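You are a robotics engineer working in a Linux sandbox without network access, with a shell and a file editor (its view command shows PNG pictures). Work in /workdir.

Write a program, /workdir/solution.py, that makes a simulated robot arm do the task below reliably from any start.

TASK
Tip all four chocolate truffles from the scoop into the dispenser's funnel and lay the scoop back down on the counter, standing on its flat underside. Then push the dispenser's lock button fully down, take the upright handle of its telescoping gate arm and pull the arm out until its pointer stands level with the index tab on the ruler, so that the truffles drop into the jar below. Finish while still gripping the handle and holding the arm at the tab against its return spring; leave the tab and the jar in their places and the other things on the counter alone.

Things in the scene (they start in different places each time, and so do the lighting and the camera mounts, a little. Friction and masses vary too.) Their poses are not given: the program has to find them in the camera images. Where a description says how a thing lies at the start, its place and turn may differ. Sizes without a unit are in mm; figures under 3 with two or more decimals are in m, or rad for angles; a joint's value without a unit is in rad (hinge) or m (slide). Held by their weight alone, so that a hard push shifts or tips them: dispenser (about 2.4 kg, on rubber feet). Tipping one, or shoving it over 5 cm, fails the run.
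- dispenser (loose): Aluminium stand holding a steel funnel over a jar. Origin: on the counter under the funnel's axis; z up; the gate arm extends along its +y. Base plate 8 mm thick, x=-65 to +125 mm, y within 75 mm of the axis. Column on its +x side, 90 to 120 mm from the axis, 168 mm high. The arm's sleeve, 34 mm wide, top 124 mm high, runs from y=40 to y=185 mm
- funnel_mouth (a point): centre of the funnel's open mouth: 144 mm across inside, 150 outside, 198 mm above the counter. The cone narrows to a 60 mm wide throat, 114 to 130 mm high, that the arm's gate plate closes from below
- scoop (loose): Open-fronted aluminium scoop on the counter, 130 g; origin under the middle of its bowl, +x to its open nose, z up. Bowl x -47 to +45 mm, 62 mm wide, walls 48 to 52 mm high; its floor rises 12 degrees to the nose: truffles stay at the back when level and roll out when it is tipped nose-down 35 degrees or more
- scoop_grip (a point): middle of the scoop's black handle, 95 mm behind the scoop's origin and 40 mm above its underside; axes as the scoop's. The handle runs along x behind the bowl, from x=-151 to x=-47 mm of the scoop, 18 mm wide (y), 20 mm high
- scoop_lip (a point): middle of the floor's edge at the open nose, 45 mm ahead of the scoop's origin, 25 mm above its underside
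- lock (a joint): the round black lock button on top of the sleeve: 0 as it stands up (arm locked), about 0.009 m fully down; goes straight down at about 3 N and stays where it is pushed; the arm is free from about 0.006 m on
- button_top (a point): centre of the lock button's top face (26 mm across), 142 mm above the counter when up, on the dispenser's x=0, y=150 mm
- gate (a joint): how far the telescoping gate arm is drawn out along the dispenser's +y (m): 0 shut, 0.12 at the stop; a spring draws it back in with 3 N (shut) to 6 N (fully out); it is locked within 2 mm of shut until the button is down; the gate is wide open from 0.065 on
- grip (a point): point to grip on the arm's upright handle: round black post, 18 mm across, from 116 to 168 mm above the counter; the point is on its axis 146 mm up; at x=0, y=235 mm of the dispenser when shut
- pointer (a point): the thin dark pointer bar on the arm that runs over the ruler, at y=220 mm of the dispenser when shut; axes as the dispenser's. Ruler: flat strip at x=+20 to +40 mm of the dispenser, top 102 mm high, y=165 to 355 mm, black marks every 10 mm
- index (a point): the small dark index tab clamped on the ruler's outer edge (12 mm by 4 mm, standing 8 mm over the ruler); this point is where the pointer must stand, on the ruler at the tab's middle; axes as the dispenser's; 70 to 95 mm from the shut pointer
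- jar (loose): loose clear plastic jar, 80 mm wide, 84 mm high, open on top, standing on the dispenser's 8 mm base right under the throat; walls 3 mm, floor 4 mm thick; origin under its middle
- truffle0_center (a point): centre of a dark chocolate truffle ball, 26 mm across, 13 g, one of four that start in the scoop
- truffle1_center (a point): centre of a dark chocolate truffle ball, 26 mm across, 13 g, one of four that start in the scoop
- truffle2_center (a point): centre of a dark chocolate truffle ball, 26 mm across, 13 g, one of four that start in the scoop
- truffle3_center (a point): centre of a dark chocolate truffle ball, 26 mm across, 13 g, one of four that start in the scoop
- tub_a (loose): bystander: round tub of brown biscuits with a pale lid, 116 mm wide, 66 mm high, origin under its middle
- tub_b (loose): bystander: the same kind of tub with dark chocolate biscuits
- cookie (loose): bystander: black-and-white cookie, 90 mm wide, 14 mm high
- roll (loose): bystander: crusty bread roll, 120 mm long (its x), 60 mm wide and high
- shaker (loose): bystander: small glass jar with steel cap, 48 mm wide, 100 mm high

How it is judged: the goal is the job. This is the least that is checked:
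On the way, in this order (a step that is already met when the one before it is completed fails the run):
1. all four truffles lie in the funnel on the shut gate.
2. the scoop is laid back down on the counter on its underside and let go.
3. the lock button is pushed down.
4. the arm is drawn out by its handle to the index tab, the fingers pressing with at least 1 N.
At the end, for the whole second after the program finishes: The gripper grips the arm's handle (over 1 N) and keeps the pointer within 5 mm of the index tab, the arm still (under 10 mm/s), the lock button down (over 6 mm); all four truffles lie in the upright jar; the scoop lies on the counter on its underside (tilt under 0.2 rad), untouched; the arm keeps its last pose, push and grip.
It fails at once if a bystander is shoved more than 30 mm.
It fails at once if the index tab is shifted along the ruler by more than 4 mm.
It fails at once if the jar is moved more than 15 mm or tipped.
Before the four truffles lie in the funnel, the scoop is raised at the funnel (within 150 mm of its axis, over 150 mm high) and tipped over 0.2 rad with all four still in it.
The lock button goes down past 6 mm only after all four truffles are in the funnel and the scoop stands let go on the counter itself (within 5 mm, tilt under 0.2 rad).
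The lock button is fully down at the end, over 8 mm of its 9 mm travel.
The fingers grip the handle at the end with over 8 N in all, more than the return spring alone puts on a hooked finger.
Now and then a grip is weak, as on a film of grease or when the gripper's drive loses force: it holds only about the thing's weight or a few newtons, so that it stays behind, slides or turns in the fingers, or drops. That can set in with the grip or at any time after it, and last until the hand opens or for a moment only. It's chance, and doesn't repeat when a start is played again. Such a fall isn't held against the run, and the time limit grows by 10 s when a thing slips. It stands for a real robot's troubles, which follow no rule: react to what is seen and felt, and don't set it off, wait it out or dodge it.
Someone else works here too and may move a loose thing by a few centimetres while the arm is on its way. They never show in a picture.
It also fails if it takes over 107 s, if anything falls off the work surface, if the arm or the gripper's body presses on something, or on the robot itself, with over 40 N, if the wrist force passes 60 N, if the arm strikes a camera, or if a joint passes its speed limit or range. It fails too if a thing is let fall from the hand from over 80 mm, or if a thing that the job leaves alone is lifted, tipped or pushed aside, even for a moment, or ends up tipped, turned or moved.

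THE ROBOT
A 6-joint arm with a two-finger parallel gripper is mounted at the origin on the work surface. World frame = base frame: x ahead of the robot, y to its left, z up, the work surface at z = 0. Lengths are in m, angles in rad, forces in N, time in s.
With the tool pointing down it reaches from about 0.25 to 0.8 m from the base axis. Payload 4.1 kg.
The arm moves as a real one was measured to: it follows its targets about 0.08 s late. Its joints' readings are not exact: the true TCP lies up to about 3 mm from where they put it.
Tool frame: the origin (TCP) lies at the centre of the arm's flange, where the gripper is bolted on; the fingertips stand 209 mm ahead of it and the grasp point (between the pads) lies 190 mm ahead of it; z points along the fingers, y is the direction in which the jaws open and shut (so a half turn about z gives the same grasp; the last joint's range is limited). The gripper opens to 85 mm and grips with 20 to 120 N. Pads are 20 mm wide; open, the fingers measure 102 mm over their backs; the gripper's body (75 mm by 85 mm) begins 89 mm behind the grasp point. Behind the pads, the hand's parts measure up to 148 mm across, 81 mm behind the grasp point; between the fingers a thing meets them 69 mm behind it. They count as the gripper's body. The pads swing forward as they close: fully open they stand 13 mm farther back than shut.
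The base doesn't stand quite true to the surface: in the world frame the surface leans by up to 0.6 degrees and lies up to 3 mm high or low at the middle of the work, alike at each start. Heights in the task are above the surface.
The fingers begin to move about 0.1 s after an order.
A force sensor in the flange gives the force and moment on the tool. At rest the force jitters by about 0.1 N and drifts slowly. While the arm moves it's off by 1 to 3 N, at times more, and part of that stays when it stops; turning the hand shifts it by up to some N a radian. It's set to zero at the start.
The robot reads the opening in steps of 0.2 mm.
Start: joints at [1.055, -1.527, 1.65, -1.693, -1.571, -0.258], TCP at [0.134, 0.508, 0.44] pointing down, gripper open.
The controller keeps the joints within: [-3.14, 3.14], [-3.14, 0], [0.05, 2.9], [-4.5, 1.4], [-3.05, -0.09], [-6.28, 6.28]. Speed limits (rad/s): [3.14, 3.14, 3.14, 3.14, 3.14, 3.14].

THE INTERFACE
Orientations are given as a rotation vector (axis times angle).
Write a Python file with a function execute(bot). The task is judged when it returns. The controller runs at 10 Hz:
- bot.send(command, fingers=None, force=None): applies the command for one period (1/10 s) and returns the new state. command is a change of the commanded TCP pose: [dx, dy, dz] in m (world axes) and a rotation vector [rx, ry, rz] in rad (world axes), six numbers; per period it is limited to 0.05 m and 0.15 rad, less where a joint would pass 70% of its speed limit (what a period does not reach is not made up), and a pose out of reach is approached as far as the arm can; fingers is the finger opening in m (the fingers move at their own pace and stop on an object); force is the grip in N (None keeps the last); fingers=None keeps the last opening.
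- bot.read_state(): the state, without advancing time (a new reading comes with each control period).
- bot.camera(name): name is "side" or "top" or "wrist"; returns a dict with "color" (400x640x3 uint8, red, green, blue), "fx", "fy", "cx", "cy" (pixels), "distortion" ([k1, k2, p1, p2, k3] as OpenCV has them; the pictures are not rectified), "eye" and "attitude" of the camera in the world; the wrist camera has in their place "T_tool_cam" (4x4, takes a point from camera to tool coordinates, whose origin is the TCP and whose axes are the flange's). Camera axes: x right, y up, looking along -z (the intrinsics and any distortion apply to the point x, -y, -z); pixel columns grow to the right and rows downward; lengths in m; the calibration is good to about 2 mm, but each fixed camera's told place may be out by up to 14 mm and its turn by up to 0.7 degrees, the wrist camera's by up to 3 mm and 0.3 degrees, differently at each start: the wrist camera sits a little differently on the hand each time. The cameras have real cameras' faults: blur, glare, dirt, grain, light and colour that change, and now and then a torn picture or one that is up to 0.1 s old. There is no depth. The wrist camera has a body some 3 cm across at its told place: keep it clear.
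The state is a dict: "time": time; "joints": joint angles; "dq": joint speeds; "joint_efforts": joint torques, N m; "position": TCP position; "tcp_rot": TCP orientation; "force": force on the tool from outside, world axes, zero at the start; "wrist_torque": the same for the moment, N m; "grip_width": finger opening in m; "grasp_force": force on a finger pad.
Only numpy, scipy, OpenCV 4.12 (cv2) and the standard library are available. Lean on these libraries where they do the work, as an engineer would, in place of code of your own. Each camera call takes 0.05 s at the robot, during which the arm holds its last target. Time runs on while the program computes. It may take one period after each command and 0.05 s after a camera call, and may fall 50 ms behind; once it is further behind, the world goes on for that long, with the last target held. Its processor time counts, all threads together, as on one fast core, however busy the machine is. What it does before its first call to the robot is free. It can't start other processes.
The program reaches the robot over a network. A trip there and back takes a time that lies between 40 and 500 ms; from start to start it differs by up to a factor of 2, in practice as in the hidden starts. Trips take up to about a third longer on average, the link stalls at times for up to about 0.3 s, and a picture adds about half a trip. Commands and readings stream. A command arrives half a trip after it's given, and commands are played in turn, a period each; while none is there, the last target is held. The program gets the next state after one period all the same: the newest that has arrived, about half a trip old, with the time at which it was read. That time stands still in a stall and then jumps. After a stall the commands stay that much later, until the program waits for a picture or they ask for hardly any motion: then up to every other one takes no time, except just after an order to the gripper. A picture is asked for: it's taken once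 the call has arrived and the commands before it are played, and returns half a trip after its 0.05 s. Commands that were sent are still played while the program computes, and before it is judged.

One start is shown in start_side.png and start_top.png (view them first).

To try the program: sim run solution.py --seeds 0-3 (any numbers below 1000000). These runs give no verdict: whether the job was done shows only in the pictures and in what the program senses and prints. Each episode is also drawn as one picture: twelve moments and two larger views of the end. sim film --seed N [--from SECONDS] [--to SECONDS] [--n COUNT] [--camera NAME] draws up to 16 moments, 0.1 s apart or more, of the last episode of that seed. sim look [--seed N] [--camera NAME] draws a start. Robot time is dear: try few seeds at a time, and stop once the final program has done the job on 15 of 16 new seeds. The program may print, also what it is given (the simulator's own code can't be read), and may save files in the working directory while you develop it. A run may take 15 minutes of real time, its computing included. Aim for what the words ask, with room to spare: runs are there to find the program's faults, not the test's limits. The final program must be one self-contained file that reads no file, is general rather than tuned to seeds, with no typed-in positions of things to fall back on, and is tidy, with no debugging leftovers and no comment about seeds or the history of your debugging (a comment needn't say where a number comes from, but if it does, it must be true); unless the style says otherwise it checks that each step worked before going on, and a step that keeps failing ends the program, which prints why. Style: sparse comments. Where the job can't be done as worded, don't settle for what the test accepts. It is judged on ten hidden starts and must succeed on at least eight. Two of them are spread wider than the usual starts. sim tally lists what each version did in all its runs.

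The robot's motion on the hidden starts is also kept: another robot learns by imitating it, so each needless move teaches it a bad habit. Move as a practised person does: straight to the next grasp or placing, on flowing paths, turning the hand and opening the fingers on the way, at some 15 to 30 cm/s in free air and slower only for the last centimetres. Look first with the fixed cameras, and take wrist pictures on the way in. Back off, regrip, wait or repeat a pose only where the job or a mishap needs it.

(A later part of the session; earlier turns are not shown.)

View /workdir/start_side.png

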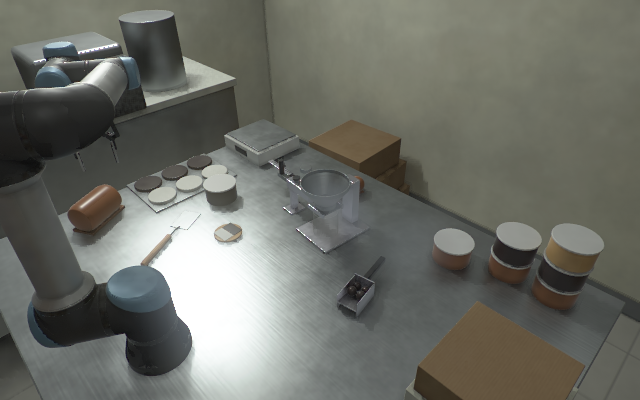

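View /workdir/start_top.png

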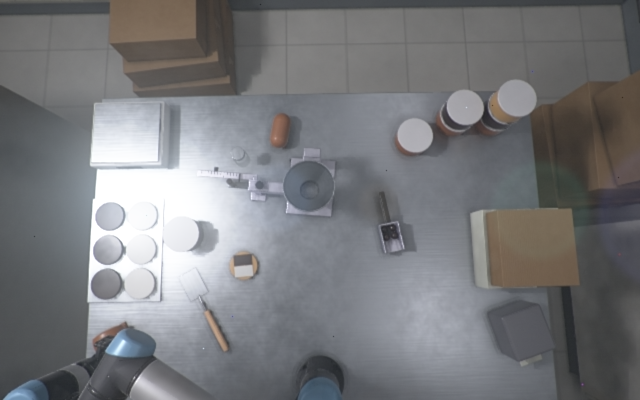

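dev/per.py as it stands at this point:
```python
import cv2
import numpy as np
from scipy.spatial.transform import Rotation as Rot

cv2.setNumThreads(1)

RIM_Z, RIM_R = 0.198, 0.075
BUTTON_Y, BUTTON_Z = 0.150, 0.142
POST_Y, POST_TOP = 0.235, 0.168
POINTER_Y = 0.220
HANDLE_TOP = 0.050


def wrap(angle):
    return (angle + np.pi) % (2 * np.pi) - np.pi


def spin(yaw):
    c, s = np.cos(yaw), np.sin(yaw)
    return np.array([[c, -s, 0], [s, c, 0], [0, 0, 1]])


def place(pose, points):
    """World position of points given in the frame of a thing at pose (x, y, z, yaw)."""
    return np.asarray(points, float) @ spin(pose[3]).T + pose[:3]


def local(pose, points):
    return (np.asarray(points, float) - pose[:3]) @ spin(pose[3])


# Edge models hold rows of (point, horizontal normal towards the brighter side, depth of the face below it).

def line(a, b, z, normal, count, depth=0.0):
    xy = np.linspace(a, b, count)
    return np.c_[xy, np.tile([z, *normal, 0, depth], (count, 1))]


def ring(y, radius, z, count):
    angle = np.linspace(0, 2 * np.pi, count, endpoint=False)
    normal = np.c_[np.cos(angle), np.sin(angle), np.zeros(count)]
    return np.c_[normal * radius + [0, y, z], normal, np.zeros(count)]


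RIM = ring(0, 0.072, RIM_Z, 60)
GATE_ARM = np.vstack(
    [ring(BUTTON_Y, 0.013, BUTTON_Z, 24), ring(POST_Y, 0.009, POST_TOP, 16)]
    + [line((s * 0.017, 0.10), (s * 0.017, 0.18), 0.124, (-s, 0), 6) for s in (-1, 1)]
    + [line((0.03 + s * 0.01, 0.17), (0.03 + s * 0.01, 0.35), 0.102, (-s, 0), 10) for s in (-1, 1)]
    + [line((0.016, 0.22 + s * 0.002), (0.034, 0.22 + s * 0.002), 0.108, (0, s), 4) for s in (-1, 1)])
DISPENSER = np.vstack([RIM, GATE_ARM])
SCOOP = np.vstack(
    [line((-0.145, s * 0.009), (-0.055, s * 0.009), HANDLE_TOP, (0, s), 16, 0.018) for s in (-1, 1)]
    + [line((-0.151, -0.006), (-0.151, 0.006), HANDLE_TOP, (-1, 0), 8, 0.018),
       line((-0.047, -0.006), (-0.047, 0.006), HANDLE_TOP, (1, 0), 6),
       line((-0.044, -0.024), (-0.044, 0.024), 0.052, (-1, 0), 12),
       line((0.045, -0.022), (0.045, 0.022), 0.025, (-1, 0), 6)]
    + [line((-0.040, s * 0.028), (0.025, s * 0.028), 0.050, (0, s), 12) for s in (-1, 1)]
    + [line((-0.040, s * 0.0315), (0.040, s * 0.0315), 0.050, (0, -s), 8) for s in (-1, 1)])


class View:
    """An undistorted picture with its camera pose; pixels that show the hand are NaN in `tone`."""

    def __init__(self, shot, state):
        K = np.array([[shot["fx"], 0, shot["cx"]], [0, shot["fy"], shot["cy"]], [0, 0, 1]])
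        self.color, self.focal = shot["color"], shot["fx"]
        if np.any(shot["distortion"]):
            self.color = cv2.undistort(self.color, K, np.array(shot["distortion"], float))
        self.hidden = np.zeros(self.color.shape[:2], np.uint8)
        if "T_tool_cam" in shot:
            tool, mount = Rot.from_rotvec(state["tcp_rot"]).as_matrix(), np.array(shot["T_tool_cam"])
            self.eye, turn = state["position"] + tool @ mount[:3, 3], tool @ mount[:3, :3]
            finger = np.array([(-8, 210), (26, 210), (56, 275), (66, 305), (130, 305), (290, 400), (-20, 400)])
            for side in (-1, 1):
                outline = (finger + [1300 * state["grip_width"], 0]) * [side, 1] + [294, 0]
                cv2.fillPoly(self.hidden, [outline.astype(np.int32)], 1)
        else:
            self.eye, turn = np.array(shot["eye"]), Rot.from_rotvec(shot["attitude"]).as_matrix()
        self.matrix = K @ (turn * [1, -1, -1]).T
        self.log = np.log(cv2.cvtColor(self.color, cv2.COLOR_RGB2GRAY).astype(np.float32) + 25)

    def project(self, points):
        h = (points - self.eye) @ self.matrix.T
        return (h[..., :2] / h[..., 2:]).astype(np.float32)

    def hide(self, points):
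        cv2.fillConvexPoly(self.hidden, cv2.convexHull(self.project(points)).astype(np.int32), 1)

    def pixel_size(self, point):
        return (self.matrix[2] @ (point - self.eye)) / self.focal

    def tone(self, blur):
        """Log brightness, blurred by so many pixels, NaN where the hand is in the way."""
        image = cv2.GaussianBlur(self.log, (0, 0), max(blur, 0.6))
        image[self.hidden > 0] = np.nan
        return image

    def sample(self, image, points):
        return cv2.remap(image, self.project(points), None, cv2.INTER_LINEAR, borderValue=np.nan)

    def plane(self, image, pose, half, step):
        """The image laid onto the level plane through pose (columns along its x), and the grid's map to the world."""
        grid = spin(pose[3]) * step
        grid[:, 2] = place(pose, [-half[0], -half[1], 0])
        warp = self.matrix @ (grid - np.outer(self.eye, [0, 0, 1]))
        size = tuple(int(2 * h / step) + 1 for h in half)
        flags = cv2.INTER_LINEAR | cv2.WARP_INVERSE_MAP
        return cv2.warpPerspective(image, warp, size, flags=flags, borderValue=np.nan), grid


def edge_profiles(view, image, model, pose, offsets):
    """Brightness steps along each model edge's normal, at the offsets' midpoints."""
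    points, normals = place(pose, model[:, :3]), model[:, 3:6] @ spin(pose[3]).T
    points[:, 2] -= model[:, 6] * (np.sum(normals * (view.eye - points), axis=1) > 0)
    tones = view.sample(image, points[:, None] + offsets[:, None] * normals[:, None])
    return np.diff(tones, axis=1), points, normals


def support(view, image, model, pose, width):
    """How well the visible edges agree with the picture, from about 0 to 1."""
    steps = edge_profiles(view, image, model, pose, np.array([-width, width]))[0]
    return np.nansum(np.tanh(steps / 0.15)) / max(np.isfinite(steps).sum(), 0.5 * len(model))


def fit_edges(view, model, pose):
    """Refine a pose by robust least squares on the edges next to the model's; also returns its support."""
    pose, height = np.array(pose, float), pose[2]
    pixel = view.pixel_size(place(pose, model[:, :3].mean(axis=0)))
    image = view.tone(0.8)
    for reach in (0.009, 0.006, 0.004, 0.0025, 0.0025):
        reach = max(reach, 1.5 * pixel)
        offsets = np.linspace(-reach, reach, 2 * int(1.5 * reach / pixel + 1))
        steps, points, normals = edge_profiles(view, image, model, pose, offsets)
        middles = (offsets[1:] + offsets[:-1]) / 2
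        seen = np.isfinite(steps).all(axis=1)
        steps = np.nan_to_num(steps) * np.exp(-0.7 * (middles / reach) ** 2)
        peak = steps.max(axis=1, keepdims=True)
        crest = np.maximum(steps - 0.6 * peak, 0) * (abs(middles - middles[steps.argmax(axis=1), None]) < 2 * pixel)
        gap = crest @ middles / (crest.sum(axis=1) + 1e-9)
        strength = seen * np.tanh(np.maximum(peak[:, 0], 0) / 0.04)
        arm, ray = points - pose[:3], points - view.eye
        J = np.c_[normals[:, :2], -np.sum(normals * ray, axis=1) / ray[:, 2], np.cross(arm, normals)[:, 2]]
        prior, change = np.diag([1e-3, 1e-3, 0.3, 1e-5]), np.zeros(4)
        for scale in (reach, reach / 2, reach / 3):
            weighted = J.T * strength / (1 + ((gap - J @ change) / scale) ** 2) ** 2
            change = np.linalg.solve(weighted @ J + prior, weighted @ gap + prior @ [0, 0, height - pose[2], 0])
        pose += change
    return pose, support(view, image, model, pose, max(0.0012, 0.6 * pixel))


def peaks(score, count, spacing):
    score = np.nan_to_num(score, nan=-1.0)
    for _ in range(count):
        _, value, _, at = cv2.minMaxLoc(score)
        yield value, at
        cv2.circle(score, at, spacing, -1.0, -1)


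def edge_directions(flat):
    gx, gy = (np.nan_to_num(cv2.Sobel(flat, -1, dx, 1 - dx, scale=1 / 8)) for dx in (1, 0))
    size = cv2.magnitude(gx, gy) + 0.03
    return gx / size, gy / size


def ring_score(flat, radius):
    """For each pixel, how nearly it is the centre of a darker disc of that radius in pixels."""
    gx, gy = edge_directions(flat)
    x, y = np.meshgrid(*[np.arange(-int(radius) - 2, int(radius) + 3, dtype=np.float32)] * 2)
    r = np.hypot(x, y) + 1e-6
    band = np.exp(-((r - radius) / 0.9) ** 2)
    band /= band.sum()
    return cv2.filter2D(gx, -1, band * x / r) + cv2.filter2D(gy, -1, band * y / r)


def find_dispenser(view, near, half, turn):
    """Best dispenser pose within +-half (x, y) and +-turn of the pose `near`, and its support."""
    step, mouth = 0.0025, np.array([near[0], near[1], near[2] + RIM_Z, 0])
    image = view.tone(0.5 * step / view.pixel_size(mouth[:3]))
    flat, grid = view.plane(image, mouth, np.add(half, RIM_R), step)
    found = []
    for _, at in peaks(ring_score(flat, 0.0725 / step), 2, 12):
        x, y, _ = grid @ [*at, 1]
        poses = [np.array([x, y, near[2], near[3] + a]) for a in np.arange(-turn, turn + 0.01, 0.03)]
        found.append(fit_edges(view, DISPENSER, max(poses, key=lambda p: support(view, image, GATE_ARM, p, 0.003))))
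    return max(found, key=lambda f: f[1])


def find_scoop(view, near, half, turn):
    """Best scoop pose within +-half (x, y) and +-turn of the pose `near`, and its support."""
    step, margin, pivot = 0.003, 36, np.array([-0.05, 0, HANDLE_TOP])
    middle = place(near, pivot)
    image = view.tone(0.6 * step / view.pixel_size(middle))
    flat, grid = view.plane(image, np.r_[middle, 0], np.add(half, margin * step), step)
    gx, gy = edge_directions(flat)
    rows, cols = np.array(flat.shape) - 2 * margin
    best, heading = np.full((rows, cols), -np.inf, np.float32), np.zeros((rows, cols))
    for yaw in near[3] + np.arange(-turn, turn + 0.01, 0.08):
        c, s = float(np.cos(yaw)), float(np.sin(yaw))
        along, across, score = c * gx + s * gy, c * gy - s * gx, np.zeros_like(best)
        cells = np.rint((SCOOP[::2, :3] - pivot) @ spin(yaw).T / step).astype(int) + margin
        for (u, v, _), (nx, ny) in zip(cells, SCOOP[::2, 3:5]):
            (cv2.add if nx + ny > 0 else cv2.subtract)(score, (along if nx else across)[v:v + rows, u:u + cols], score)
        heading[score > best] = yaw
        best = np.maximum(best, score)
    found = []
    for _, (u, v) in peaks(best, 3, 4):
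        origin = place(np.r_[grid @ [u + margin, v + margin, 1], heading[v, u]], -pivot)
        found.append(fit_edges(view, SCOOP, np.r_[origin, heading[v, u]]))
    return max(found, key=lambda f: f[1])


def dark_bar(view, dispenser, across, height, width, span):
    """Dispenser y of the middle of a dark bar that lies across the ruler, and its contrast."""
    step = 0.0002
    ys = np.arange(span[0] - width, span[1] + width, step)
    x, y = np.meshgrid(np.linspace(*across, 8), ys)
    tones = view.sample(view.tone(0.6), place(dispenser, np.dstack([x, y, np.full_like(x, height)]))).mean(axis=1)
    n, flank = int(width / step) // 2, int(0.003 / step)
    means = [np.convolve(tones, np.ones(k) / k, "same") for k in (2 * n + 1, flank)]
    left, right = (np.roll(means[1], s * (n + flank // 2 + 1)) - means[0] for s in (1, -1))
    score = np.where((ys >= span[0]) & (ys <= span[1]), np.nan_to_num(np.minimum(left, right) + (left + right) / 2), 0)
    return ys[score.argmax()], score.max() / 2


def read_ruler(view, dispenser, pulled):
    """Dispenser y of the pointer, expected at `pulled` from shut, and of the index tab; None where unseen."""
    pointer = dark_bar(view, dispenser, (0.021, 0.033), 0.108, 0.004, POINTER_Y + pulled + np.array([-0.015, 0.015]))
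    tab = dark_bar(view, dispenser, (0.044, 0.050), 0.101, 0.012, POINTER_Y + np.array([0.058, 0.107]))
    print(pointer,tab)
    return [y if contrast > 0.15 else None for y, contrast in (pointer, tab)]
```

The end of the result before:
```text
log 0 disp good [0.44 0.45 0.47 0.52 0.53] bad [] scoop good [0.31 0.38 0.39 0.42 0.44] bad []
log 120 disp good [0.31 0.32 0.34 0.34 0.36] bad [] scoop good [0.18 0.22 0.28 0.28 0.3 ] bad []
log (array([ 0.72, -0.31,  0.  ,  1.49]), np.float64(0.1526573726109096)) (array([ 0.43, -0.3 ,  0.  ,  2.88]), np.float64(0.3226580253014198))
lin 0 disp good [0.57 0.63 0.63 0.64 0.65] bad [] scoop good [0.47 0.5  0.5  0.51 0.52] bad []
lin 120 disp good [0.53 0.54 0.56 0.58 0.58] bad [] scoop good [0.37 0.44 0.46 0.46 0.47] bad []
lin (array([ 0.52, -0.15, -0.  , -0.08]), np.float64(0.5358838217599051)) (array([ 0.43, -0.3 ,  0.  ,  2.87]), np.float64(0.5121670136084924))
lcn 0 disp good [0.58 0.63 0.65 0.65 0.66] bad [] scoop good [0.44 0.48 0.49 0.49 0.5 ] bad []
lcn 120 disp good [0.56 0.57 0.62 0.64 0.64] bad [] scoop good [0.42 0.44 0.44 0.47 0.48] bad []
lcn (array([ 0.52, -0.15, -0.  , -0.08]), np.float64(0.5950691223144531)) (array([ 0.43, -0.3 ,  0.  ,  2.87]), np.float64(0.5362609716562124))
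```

```bash
cd /workdir; cat > dev/t_w.py <<'E'
import sys,time,pickle,glob;sys.path.insert(0,'dev')
from per import *
np.set_printoptions(precision=3,suppress=True,linewidth=200)
def lcn(g,e,k=61):
    g=g.astype(np.float32);m=cv2.blur(g,(k,k));sd=np.sqrt(np.maximum(cv2.blur(g*g,(k,k))-m*m,0));return (g-m)/(2.5*cv2.blur(sd,(k,k))+e)
tones={'lin':lambda g:g/90.,'lcn':lambda g:lcn(g,25)}
name=sys.argv[1]
def V(p):
    v=View(p[1],p[2]);v.log=tones[name](cv2.cvtColor(v.color,cv2.COLOR_RGB2GRAY)).astype(np.float32);return v
def truffles(view,d):
    step=.001;pose=np.r_[d[:2],d[2]+.137,0]
    flat,grid=view.plane(view.tone(1.2),pose,(.055,.055),step)
    return [(round(v,2),(grid@[*at,1]-pose[:3])[:2]) for v,at in peaks(ring_score(flat,12.7),6,19)],flat
ims=[]
for f in sorted(glob.glob('data/run_*'))[:-1]:
    log,pics=pickle.load(open(f,'rb'))
    d,a=find_dispenser(V(pics[0]),np.array([.5,0,0,0]),(.3,.55),np.pi)
    c,b=find_scoop(V(pics[0]),np.array([.45,0,0,np.pi]),(.3,.55),np.pi);d[2]=c[2]=0
    d1,a1=find_dispenser(V(pics[1]),d,(.06,.06),0)
    c1,b1=find_scoop(V(pics[2]),c,(.06,.06),.4)
    k=7 if '142932' in f else 6
    d2,a2=find_dispenser(V(pics[k]),d1,(.05,.05),.2)
    neg=[find_dispenser(V(pics[0]),np.array([.5,.45,0,0]),(.3,.2),np.pi)[1],find_scoop(V(pics[0]),np.array([.45,.3,0,np.pi]),(.3,.3),np.pi)[1],find_dispenser(V(pics[2]),np.r_[c[:2],0,0],(.06,.06),0)[1],find_scoop(V(pics[k]),np.r_[d2[:2]+[0,.1],0,np.pi],(.06,.06),.4)[1]]
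    t,flat=truffles(V(pics[k]),d2);t0,_=truffles(V(pics[1]),d1)
    print(name,np.array([a,b,a1,b1,a2]),'neg',np.array(neg),[x[0] for x in t],[x[0] for x in t0][:2])
    im=cv2.cvtColor(cv2.normalize(cv2.resize(np.nan_to_num(flat),None,fx=3,fy=3),None,0,255,cv2.NORM_MINMAX).astype(np.uint8),cv2.COLOR_GRAY2BGR)
    for i,(s,p) in enumerate(t): cv2.circle(im,tuple(int(x) for x in (p*1000+55.5)*3),39 if i<4 else 5,(0,0,255),1)
    ims.append(im)
    if pics[-1][0]=='side':
        ds,sa=find_dispenser(V(pics[-1]),np.array([.5,0,0,0]),(.3,.55),np.pi);cs,sb=find_scoop(V(pics[-1]),np.array([.45,0,0,np.pi]),(.3,.55),np.pi)
        print('   side',ds-d2,sa,cs-c1,sb)
if name=='lcn': cv2.imwrite('dev/z.png',np.vstack([np.hstack(ims[i*4:i*4+4]) for i in range(3)]))
E
for n in lin lcn; do OMP_NUM_THREADS=1 python3 dev/t_w.py $n; done
```

View /workdir/dev/z.png

```text
lin [0.707 0.739 0.735 0.98  0.826] neg [0.411 0.389 0.101 0.314] [0.44, 0.37, 0.37, 0.35, 0.29, 0.29] [0.32, 0.28]
   side [-0.243  0.115 -0.001 -0.465] 0.2591667720249721 [-0.015 -0.006 -0.004  0.005] 0.4098763099083534
lin [0.719 0.584 0.7   0.838 0.798] neg [0.318 0.404 0.15  0.321] [0.33, 0.33, 0.31, 0.31, 0.27, 0.23] [0.33, 0.28]
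   side [ 0.022  0.02  -0.002  1.072] 0.41478285108293805 [0.015 0.01  0.    0.032] 0.41240163949819714
lin [0.753 0.652 0.69  0.994 0.898] neg [0.294 0.382 0.171 0.304] [0.43, 0.43, 0.42, 0.39, 0.34, 0.26] [0.35, 0.29]
   side [ 0.01   0.003 -0.009  0.075] 0.5860279628208706 [ 0.003 -0.004 -0.005  0.01 ] 0.7235547579251803
lin [0.673 0.652 0.847 0.807 0.768] neg [0.294 0.344 0.106 0.348] [0.38, 0.3, 0.29, 0.27, 0.22, 0.19] [0.36, 0.27]
   side [ 0.001 -0.017 -0.006  0.097] 0.4286417279924665 [-0.01  -0.015 -0.003  0.006] 0.4337417162381686
lin [0.661 0.499 0.584 0.951 0.894] neg [0.261 0.463 0.253 0.37 ] [0.5, 0.4, 0.38, 0.38, 0.37, 0.3] [0.4, 0.3]
   side [-0.002 -0.001 -0.009  2.241] 0.48559810093470984 [ 0.092  0.393  0.001 -3.066] 0.415253235743596
lin [0.842 0.683 0.748 0.79  0.787] neg [0.24  0.413 0.085 0.275] [0.34, 0.31, 0.29, 0.29, 0.28, 0.26] [0.32, 0.26]
lin [0.857 0.653 0.668 0.73  0.75 ] neg [0.247 0.268 0.074 0.277] [0.63, 0.46, 0.36, 0.3, 0.28, 0.25] [0.31, 0.27]
lin [0.836 0.603 0.559 0.813 0.82 ] neg [0.261 0.318 0.167 0.218] [0.52, 0.39, 0.33, 0.32, 0.3, 0.24] [0.3, 0.23]
lin [0.87  0.671 0.743 0.947 0.913] neg [0.244 0.377 0.091 0.287] [0.39, 0.35, 0.34, 0.32, 0.31, 0.3] [0.36, 0.27]
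lin [0.714 0.666 0.657 0.963 0.793] neg [0.163 0.183 0.09  0.29 ] [0.55, 0.39, 0.31, 0.31, 0.31, 0.28] [0.24, 0.24]
lin [0.773 0.651 0.751 0.896 0.815] neg [0.174 0.417 0.099 0.189] [0.38, 0.35, 0.33, 0.28, 0.25, 0.24] [0.26, 0.25]
lin [0.843 0.664 0.749 0.962 0.836] neg [0.273 0.278 0.149 0.265] [0.48, 0.35, 0.32, 0.3, 0.3, 0.28] [0.26, 0.25]
lcn [0.772 0.726 0.736 0.966 0.807] neg [0.341 0.408 0.12  0.342] [0.36, 0.35, 0.32, 0.29, 0.29, 0.25] [0.33, 0.3]
   side [-0.009 -0.01  -0.003  2.757] 0.2651116507393973 [-0.014 -0.006 -0.004  0.007] 0.44572309347299427
lcn [0.721 0.627 0.701 0.822 0.784] neg [0.28  0.356 0.143 0.368] [0.34, 0.33, 0.3, 0.3, 0.22, 0.2] [0.35, 0.32]
   side [ 0.024  0.022 -0.004  2.566] 0.4053284781319754 [0.015 0.01  0.    0.033] 0.46379353449894833
lcn [0.775 0.666 0.689 0.99  0.881] neg [0.188 0.337 0.138 0.318] [0.41, 0.36, 0.35, 0.34, 0.27, 0.24] [0.41, 0.36]
   side [ 0.01   0.003 -0.009  0.076] 0.4956840515136719 [ 0.002 -0.004 -0.004  0.007] 0.659062752356896
lcn [0.645 0.633 0.832 0.822 0.782] neg [0.243 0.266 0.097 0.371] [0.38, 0.3, 0.28, 0.25, 0.24, 0.21] [0.39, 0.33]
   side [ 0.001 -0.016 -0.007  0.098] 0.3847976957048689 [-0.01  -0.015 -0.003  0.006] 0.4247586176945613
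lcn [0.639 0.513 0.584 0.923 0.87 ] neg [0.225 0.364 0.071 0.42 ] [0.45, 0.32, 0.31, 0.3, 0.25, 0.25] [0.37, 0.31]
   side [-0.002 -0.001 -0.009  2.24 ] 0.4214818137032645 [-0.012 -0.003  0.002 -0.001] 0.3440253551189716
lcn [0.811 0.647 0.746 0.79  0.78 ] neg [0.221 0.387 0.134 0.304] [0.36, 0.31, 0.31, 0.28, 0.28, 0.27] [0.36, 0.3]
lcn [0.844 0.634 0.674 0.733 0.736] neg [0.227 0.266 0.168 0.339] [0.62, 0.45, 0.38, 0.26, 0.24, 0.23] [0.32, 0.31]
lcn [0.842 0.589 0.58  0.799 0.854] neg [0.263 0.272 0.161 0.289] [0.55, 0.39, 0.37, 0.31, 0.28, 0.28] [0.32, 0.31]
lcn [0.828 0.682 0.745 0.945 0.894] neg [0.177 0.307 0.054 0.34 ] [0.37, 0.3, 0.27, 0.26, 0.26, 0.25] [0.37, 0.33]
lcn [0.726 0.64  0.667 0.962 0.79 ] neg [0.173 0.253 0.093 0.323] [0.52, 0.37, 0.36, 0.31, 0.29, 0.27] [0.29, 0.27]
lcn [0.751 0.619 0.748 0.881 0.804] neg [0.18  0.404 0.131 0.203] [0.4, 0.38, 0.32, 0.29, 0.27, 0.25] [0.28, 0.25]
lcn [0.846 0.602 0.738 0.957 0.826] neg [0.214 0.271 0.148 0.284] [0.48, 0.35, 0.33, 0.33, 0.29, 0.24] [0.3, 0.26]
```

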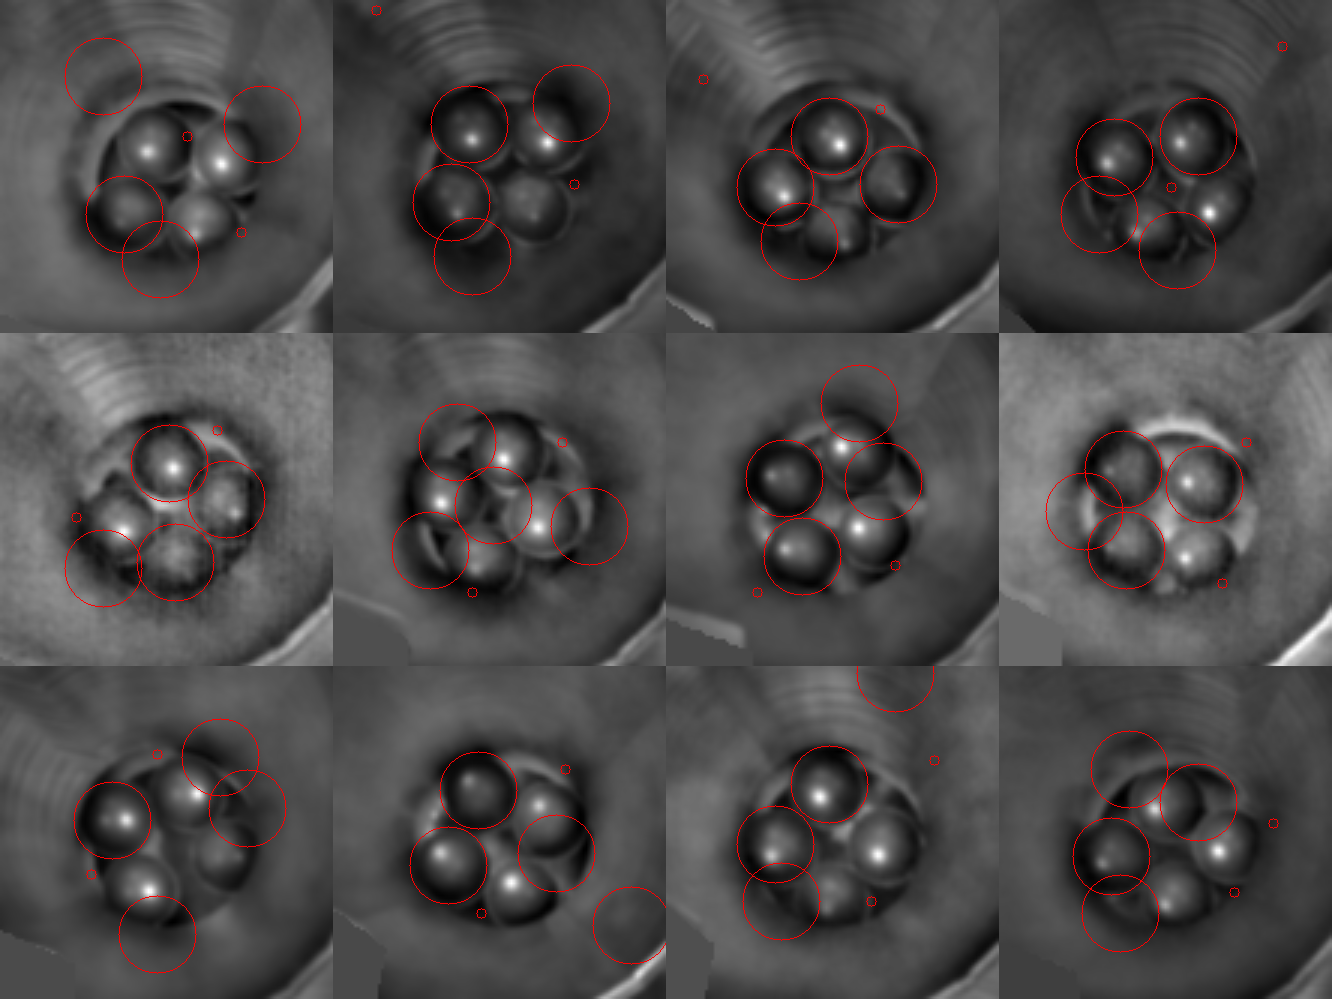

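```bash
cd /workdir; python3 - <<'E'
s=open('dev/per.py').read()
s=s.replace('''        self.log = np.log(cv2.cvtColor(self.color, cv2.COLOR_RGB2GRAY).astype(np.float32) + 25)''','''        self.gray = cv2.cvtColor(self.color, cv2.COLOR_RGB2GRAY).astype(np.float32)
        variance = cv2.blur(self.gray ** 2, (61, 61)) - cv2.blur(self.gray, (61, 61)) ** 2
        detail = self.gray - cv2.blur(self.gray, (61, 61))
        self.detail = detail / (2.5 * cv2.blur(np.sqrt(abs(variance)), (61, 61)) + 25)''').replace("GaussianBlur(self.log","GaussianBlur(self.detail")
open('dev/per.py','w').write(s)
E
cat > dev/t_b.py <<'E'
import sys,time,pickle,glob;sys.path.insert(0,'dev')
from per import *
np.set_printoptions(precision=2,suppress=True,linewidth=200)
def ball_score(flat,eps,w):
    gx, gy = (np.nan_to_num(cv2.Sobel(flat, -1, dx, 1 - dx, scale=1 / 8)) for dx in (1, 0))
    size=cv2.magnitude(gx,gy)+eps
    x,y=np.meshgrid(*[np.arange(-16,17,dtype=np.float32)]*2);r=np.hypot(x,y)+1e-6
    dome=((r>4)&(r<10.5))/r;dome/=dome.sum()
    limb=np.exp(-((r-12.6)/1.2)**2);limb/=limb.sum()
    f=lambda a,k:cv2.filter2D(a,-1,k.astype(np.float32))
    gx/=size;gy/=size
    a=-(f(gx,dome*x/r)+f(gy,dome*y/r))
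    b=f(gx*gx-gy*gy,limb*(x*x-y*y)/r**2)+f(2*gx*gy,limb*2*x*y/r**2)
    return w*a+(1-w)*b
data=[]
for f in sorted(glob.glob('data/run_*'))[:12]:
    log,pics=pickle.load(open(f,'rb'));V=lambda k:View(*pics[k][1:])
    d,a=find_dispenser(V(0),np.array([.5,0,0,0]),(.3,.55),np.pi);d[2]=0
    d1,a1=find_dispenser(V(1),d,(.06,.06),0)
    k=7 if '142932' in f else 6
    d2,a2=find_dispenser(V(k),d1,(.05,.05),.2)
    data.append([v.plane(v.tone(1.0),np.r_[p[:2],p[2]+.135,0],(.048,.048),.001)[0] for v,p in((V(k),d2),(V(1),d1))])
for eps in (.002,.005):
  for w in (1,.6,.4):
    r=np.array([[v for v,at in peaks(ball_score(a,eps,w),5,19)]+[v for v,at in peaks(ball_score(b,eps,w),1,19)] for a,b in data])
    print(eps,w,'\n',r[:,3:].T)
E
python3 dev/t_b.py
```

```text
0.002 1 
 [[0.8  0.77 0.65 0.74 0.67 0.83 0.78 0.68 0.81 0.78 0.78 0.83]
 [0.68 0.53 0.58 0.64 0.59 0.62 0.63 0.52 0.74 0.65 0.62 0.61]
 [0.7  0.75 0.77 0.55 0.67 0.61 0.68 0.66 0.68 0.86 0.54 0.61]]
0.002 0.6 
 [[0.62 0.62 0.5  0.54 0.49 0.67 0.63 0.53 0.65 0.64 0.6  0.69]
 [0.42 0.37 0.38 0.38 0.4  0.45 0.45 0.35 0.58 0.44 0.43 0.42]
 [0.41 0.63 0.61 0.45 0.57 0.52 0.48 0.57 0.57 0.77 0.43 0.38]]
0.002 0.4 
 [[0.55 0.56 0.42 0.45 0.4  0.6  0.57 0.45 0.61 0.57 0.54 0.62]
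 [0.33 0.31 0.31 0.3  0.35 0.39 0.39 0.3  0.52 0.38 0.35 0.35]
 [0.34 0.59 0.6  0.47 0.53 0.51 0.41 0.54 0.54 0.73 0.44 0.4 ]]
0.005 1 
 [[0.76 0.72 0.61 0.71 0.63 0.79 0.75 0.64 0.76 0.75 0.73 0.79]
 [0.59 0.45 0.49 0.54 0.53 0.53 0.54 0.45 0.66 0.55 0.53 0.5 ]
 [0.61 0.68 0.7  0.5  0.62 0.53 0.61 0.6  0.6  0.76 0.47 0.49]]
0.005 0.6 
 [[0.58 0.57 0.46 0.51 0.46 0.63 0.61 0.5  0.61 0.61 0.55 0.65]
 [0.36 0.31 0.34 0.33 0.35 0.38 0.37 0.29 0.5  0.37 0.37 0.34]
 [0.36 0.57 0.55 0.4  0.52 0.46 0.43 0.5  0.51 0.68 0.38 0.34]]
0.005 0.4 
 [[0.51 0.51 0.39 0.42 0.37 0.55 0.54 0.41 0.56 0.54 0.48 0.58]
 [0.28 0.27 0.28 0.25 0.31 0.32 0.31 0.24 0.43 0.31 0.3  0.28]
 [0.31 0.53 0.54 0.42 0.47 0.45 0.37 0.48 0.48 0.64 0.38 0.36]]
```

```bash
cd /workdir; cat > dev/t_b2.py <<'E'
exec(open('dev/t_b.py').read().split('data=[]')[0])
data=[];ims=[]
for f in sorted(glob.glob('data/run_*'))[:12]:
    log,pics=pickle.load(open(f,'rb'));V=lambda k:View(*pics[k][1:])
    d,a=find_dispenser(V(0),np.array([.5,0,0,0]),(.3,.55),np.pi);d[2]=0
    d1,a1=find_dispenser(V(1),d,(.06,.06),0)
    k=7 if '142932' in f else 6
    d2,a2=find_dispenser(V(k),d1,(.05,.05),.2)
    row=[]
    for v,p in ((V(k),d2),(V(1),d1)):
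        P=np.r_[p[:2],p[2]+.135,0]
        col=v.plane(v.color.astype(np.float32),P,(.048,.048),.001)[0];flat=v.plane(v.tone(1.0),P,(.048,.048),.001)[0]
        sc=ball_score(flat,.004,.6);x,y=np.meshgrid(*[np.arange(-48,49)]*2);x=x[:sc.shape[0],:sc.shape[1]];y=y[:sc.shape[0],:sc.shape[1]]
        sc[np.hypot(x,y)>26]=0
        wall=np.nanmedian(col[np.hypot(x,y)>42],axis=0)
        im=cv2.resize(np.nan_to_num(col)[...,::-1],None,fx=3,fy=3).clip(0,255).astype(np.uint8)
        out=[]
        for s,at in peaks(sc,4,21):
            r=np.hypot(x+48-at[0],y+48-at[1]);c=np.median(col[(r>5)&(r<11)],axis=0)/wall
            out.append('%.2f/%.2f/%+.2f'%(s,c[1],c[0]/c[2]-1));cv2.circle(im,(at[0]*3+1,at[1]*3+1),39,(0,0,255))
        row.append(' '.join(out));ims.append(im)
    print(' | '.join(row))
cv2.imwrite('dev/z.png',np.vstack([np.hstack(ims[i*6:i*6+6]) for i in range(4)]))
E
python3 dev/t_b2.py
```

View /workdir/dev/z.png

```text
0.72/0.58/+0.15 0.65/0.39/+0.11 0.62/0.57/+0.18 0.59/0.46/+0.11 | 0.37/1.18/+0.03 0.33/1.37/+0.04 0.28/1.42/+0.03 0.02/0.86/-0.00
0.62/0.60/+0.04 0.62/0.52/-0.03 0.61/0.59/+0.02 0.58/0.53/-0.03 | 0.59/0.98/+0.03 0.39/1.13/+0.03 0.04/0.96/+0.01 0.00/0.96/+0.02
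0.71/0.52/+0.18 0.65/0.46/+0.19 0.53/0.29/+0.16 0.47/0.29/+0.15 | 0.57/1.24/+0.01 0.45/1.32/+0.01 0.00/0.95/-0.00 0.00/1.25/+0.01
0.69/0.45/+0.20 0.68/0.54/+0.23 0.60/0.38/+0.18 0.52/0.48/+0.24 | 0.41/1.83/+0.06 0.35/1.72/+0.05 0.12/1.11/+0.04 0.00/0.95/+0.01
0.68/0.47/+0.27 0.61/0.46/+0.31 0.48/0.36/+0.27 0.47/0.34/+0.16 | 0.53/1.34/+0.05 0.39/0.97/+0.04 0.18/1.17/+0.07 0.00/1.20/+0.02
0.70/0.56/+0.25 0.69/0.55/+0.25 0.68/0.51/+0.28 0.64/0.40/+0.25 | 0.48/1.78/+0.03 0.40/1.74/+0.03 0.17/1.27/+0.03 0.00/0.94/-0.00
0.68/0.36/+0.24 0.63/0.43/+0.23 0.62/0.51/+0.23 0.61/0.52/+0.20 | 0.45/1.25/+0.04 0.32/1.09/+0.03 0.10/1.20/+0.03 0.02/0.91/-0.01
0.62/0.44/+0.05 0.57/0.42/+0.06 0.53/0.51/+0.09 0.51/0.51/+0.08 | 0.52/1.21/+0.03 0.27/1.06/+0.02 0.08/0.89/-0.00 0.00/1.28/-0.05
0.70/0.53/+0.13 0.69/0.55/+0.16 0.69/0.55/+0.14 0.62/0.48/+0.05 | 0.53/1.42/+0.03 0.41/1.02/+0.01 0.25/1.34/+0.03 0.00/1.05/+0.01
0.66/0.47/+0.22 0.65/0.53/+0.22 0.63/0.40/+0.17 0.62/0.53/+0.23 | 0.70/1.17/+0.05 0.10/0.83/+0.03 0.01/0.93/-0.01 0.00/0.94/+0.07
0.69/0.55/+0.08 0.63/0.58/+0.11 0.62/0.56/+0.08 0.56/0.49/+0.04 | 0.40/1.57/+0.02 0.33/1.48/+0.05 0.31/1.10/+0.03 0.01/1.01/+0.00
0.71/0.53/+0.32 0.68/0.35/+0.33 0.66/0.39/+0.31 0.66/0.52/+0.32 | 0.35/1.87/+0.07 0.27/1.64/+0.07 0.23/1.30/+0.07 0.00/0.87/+0.01
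```

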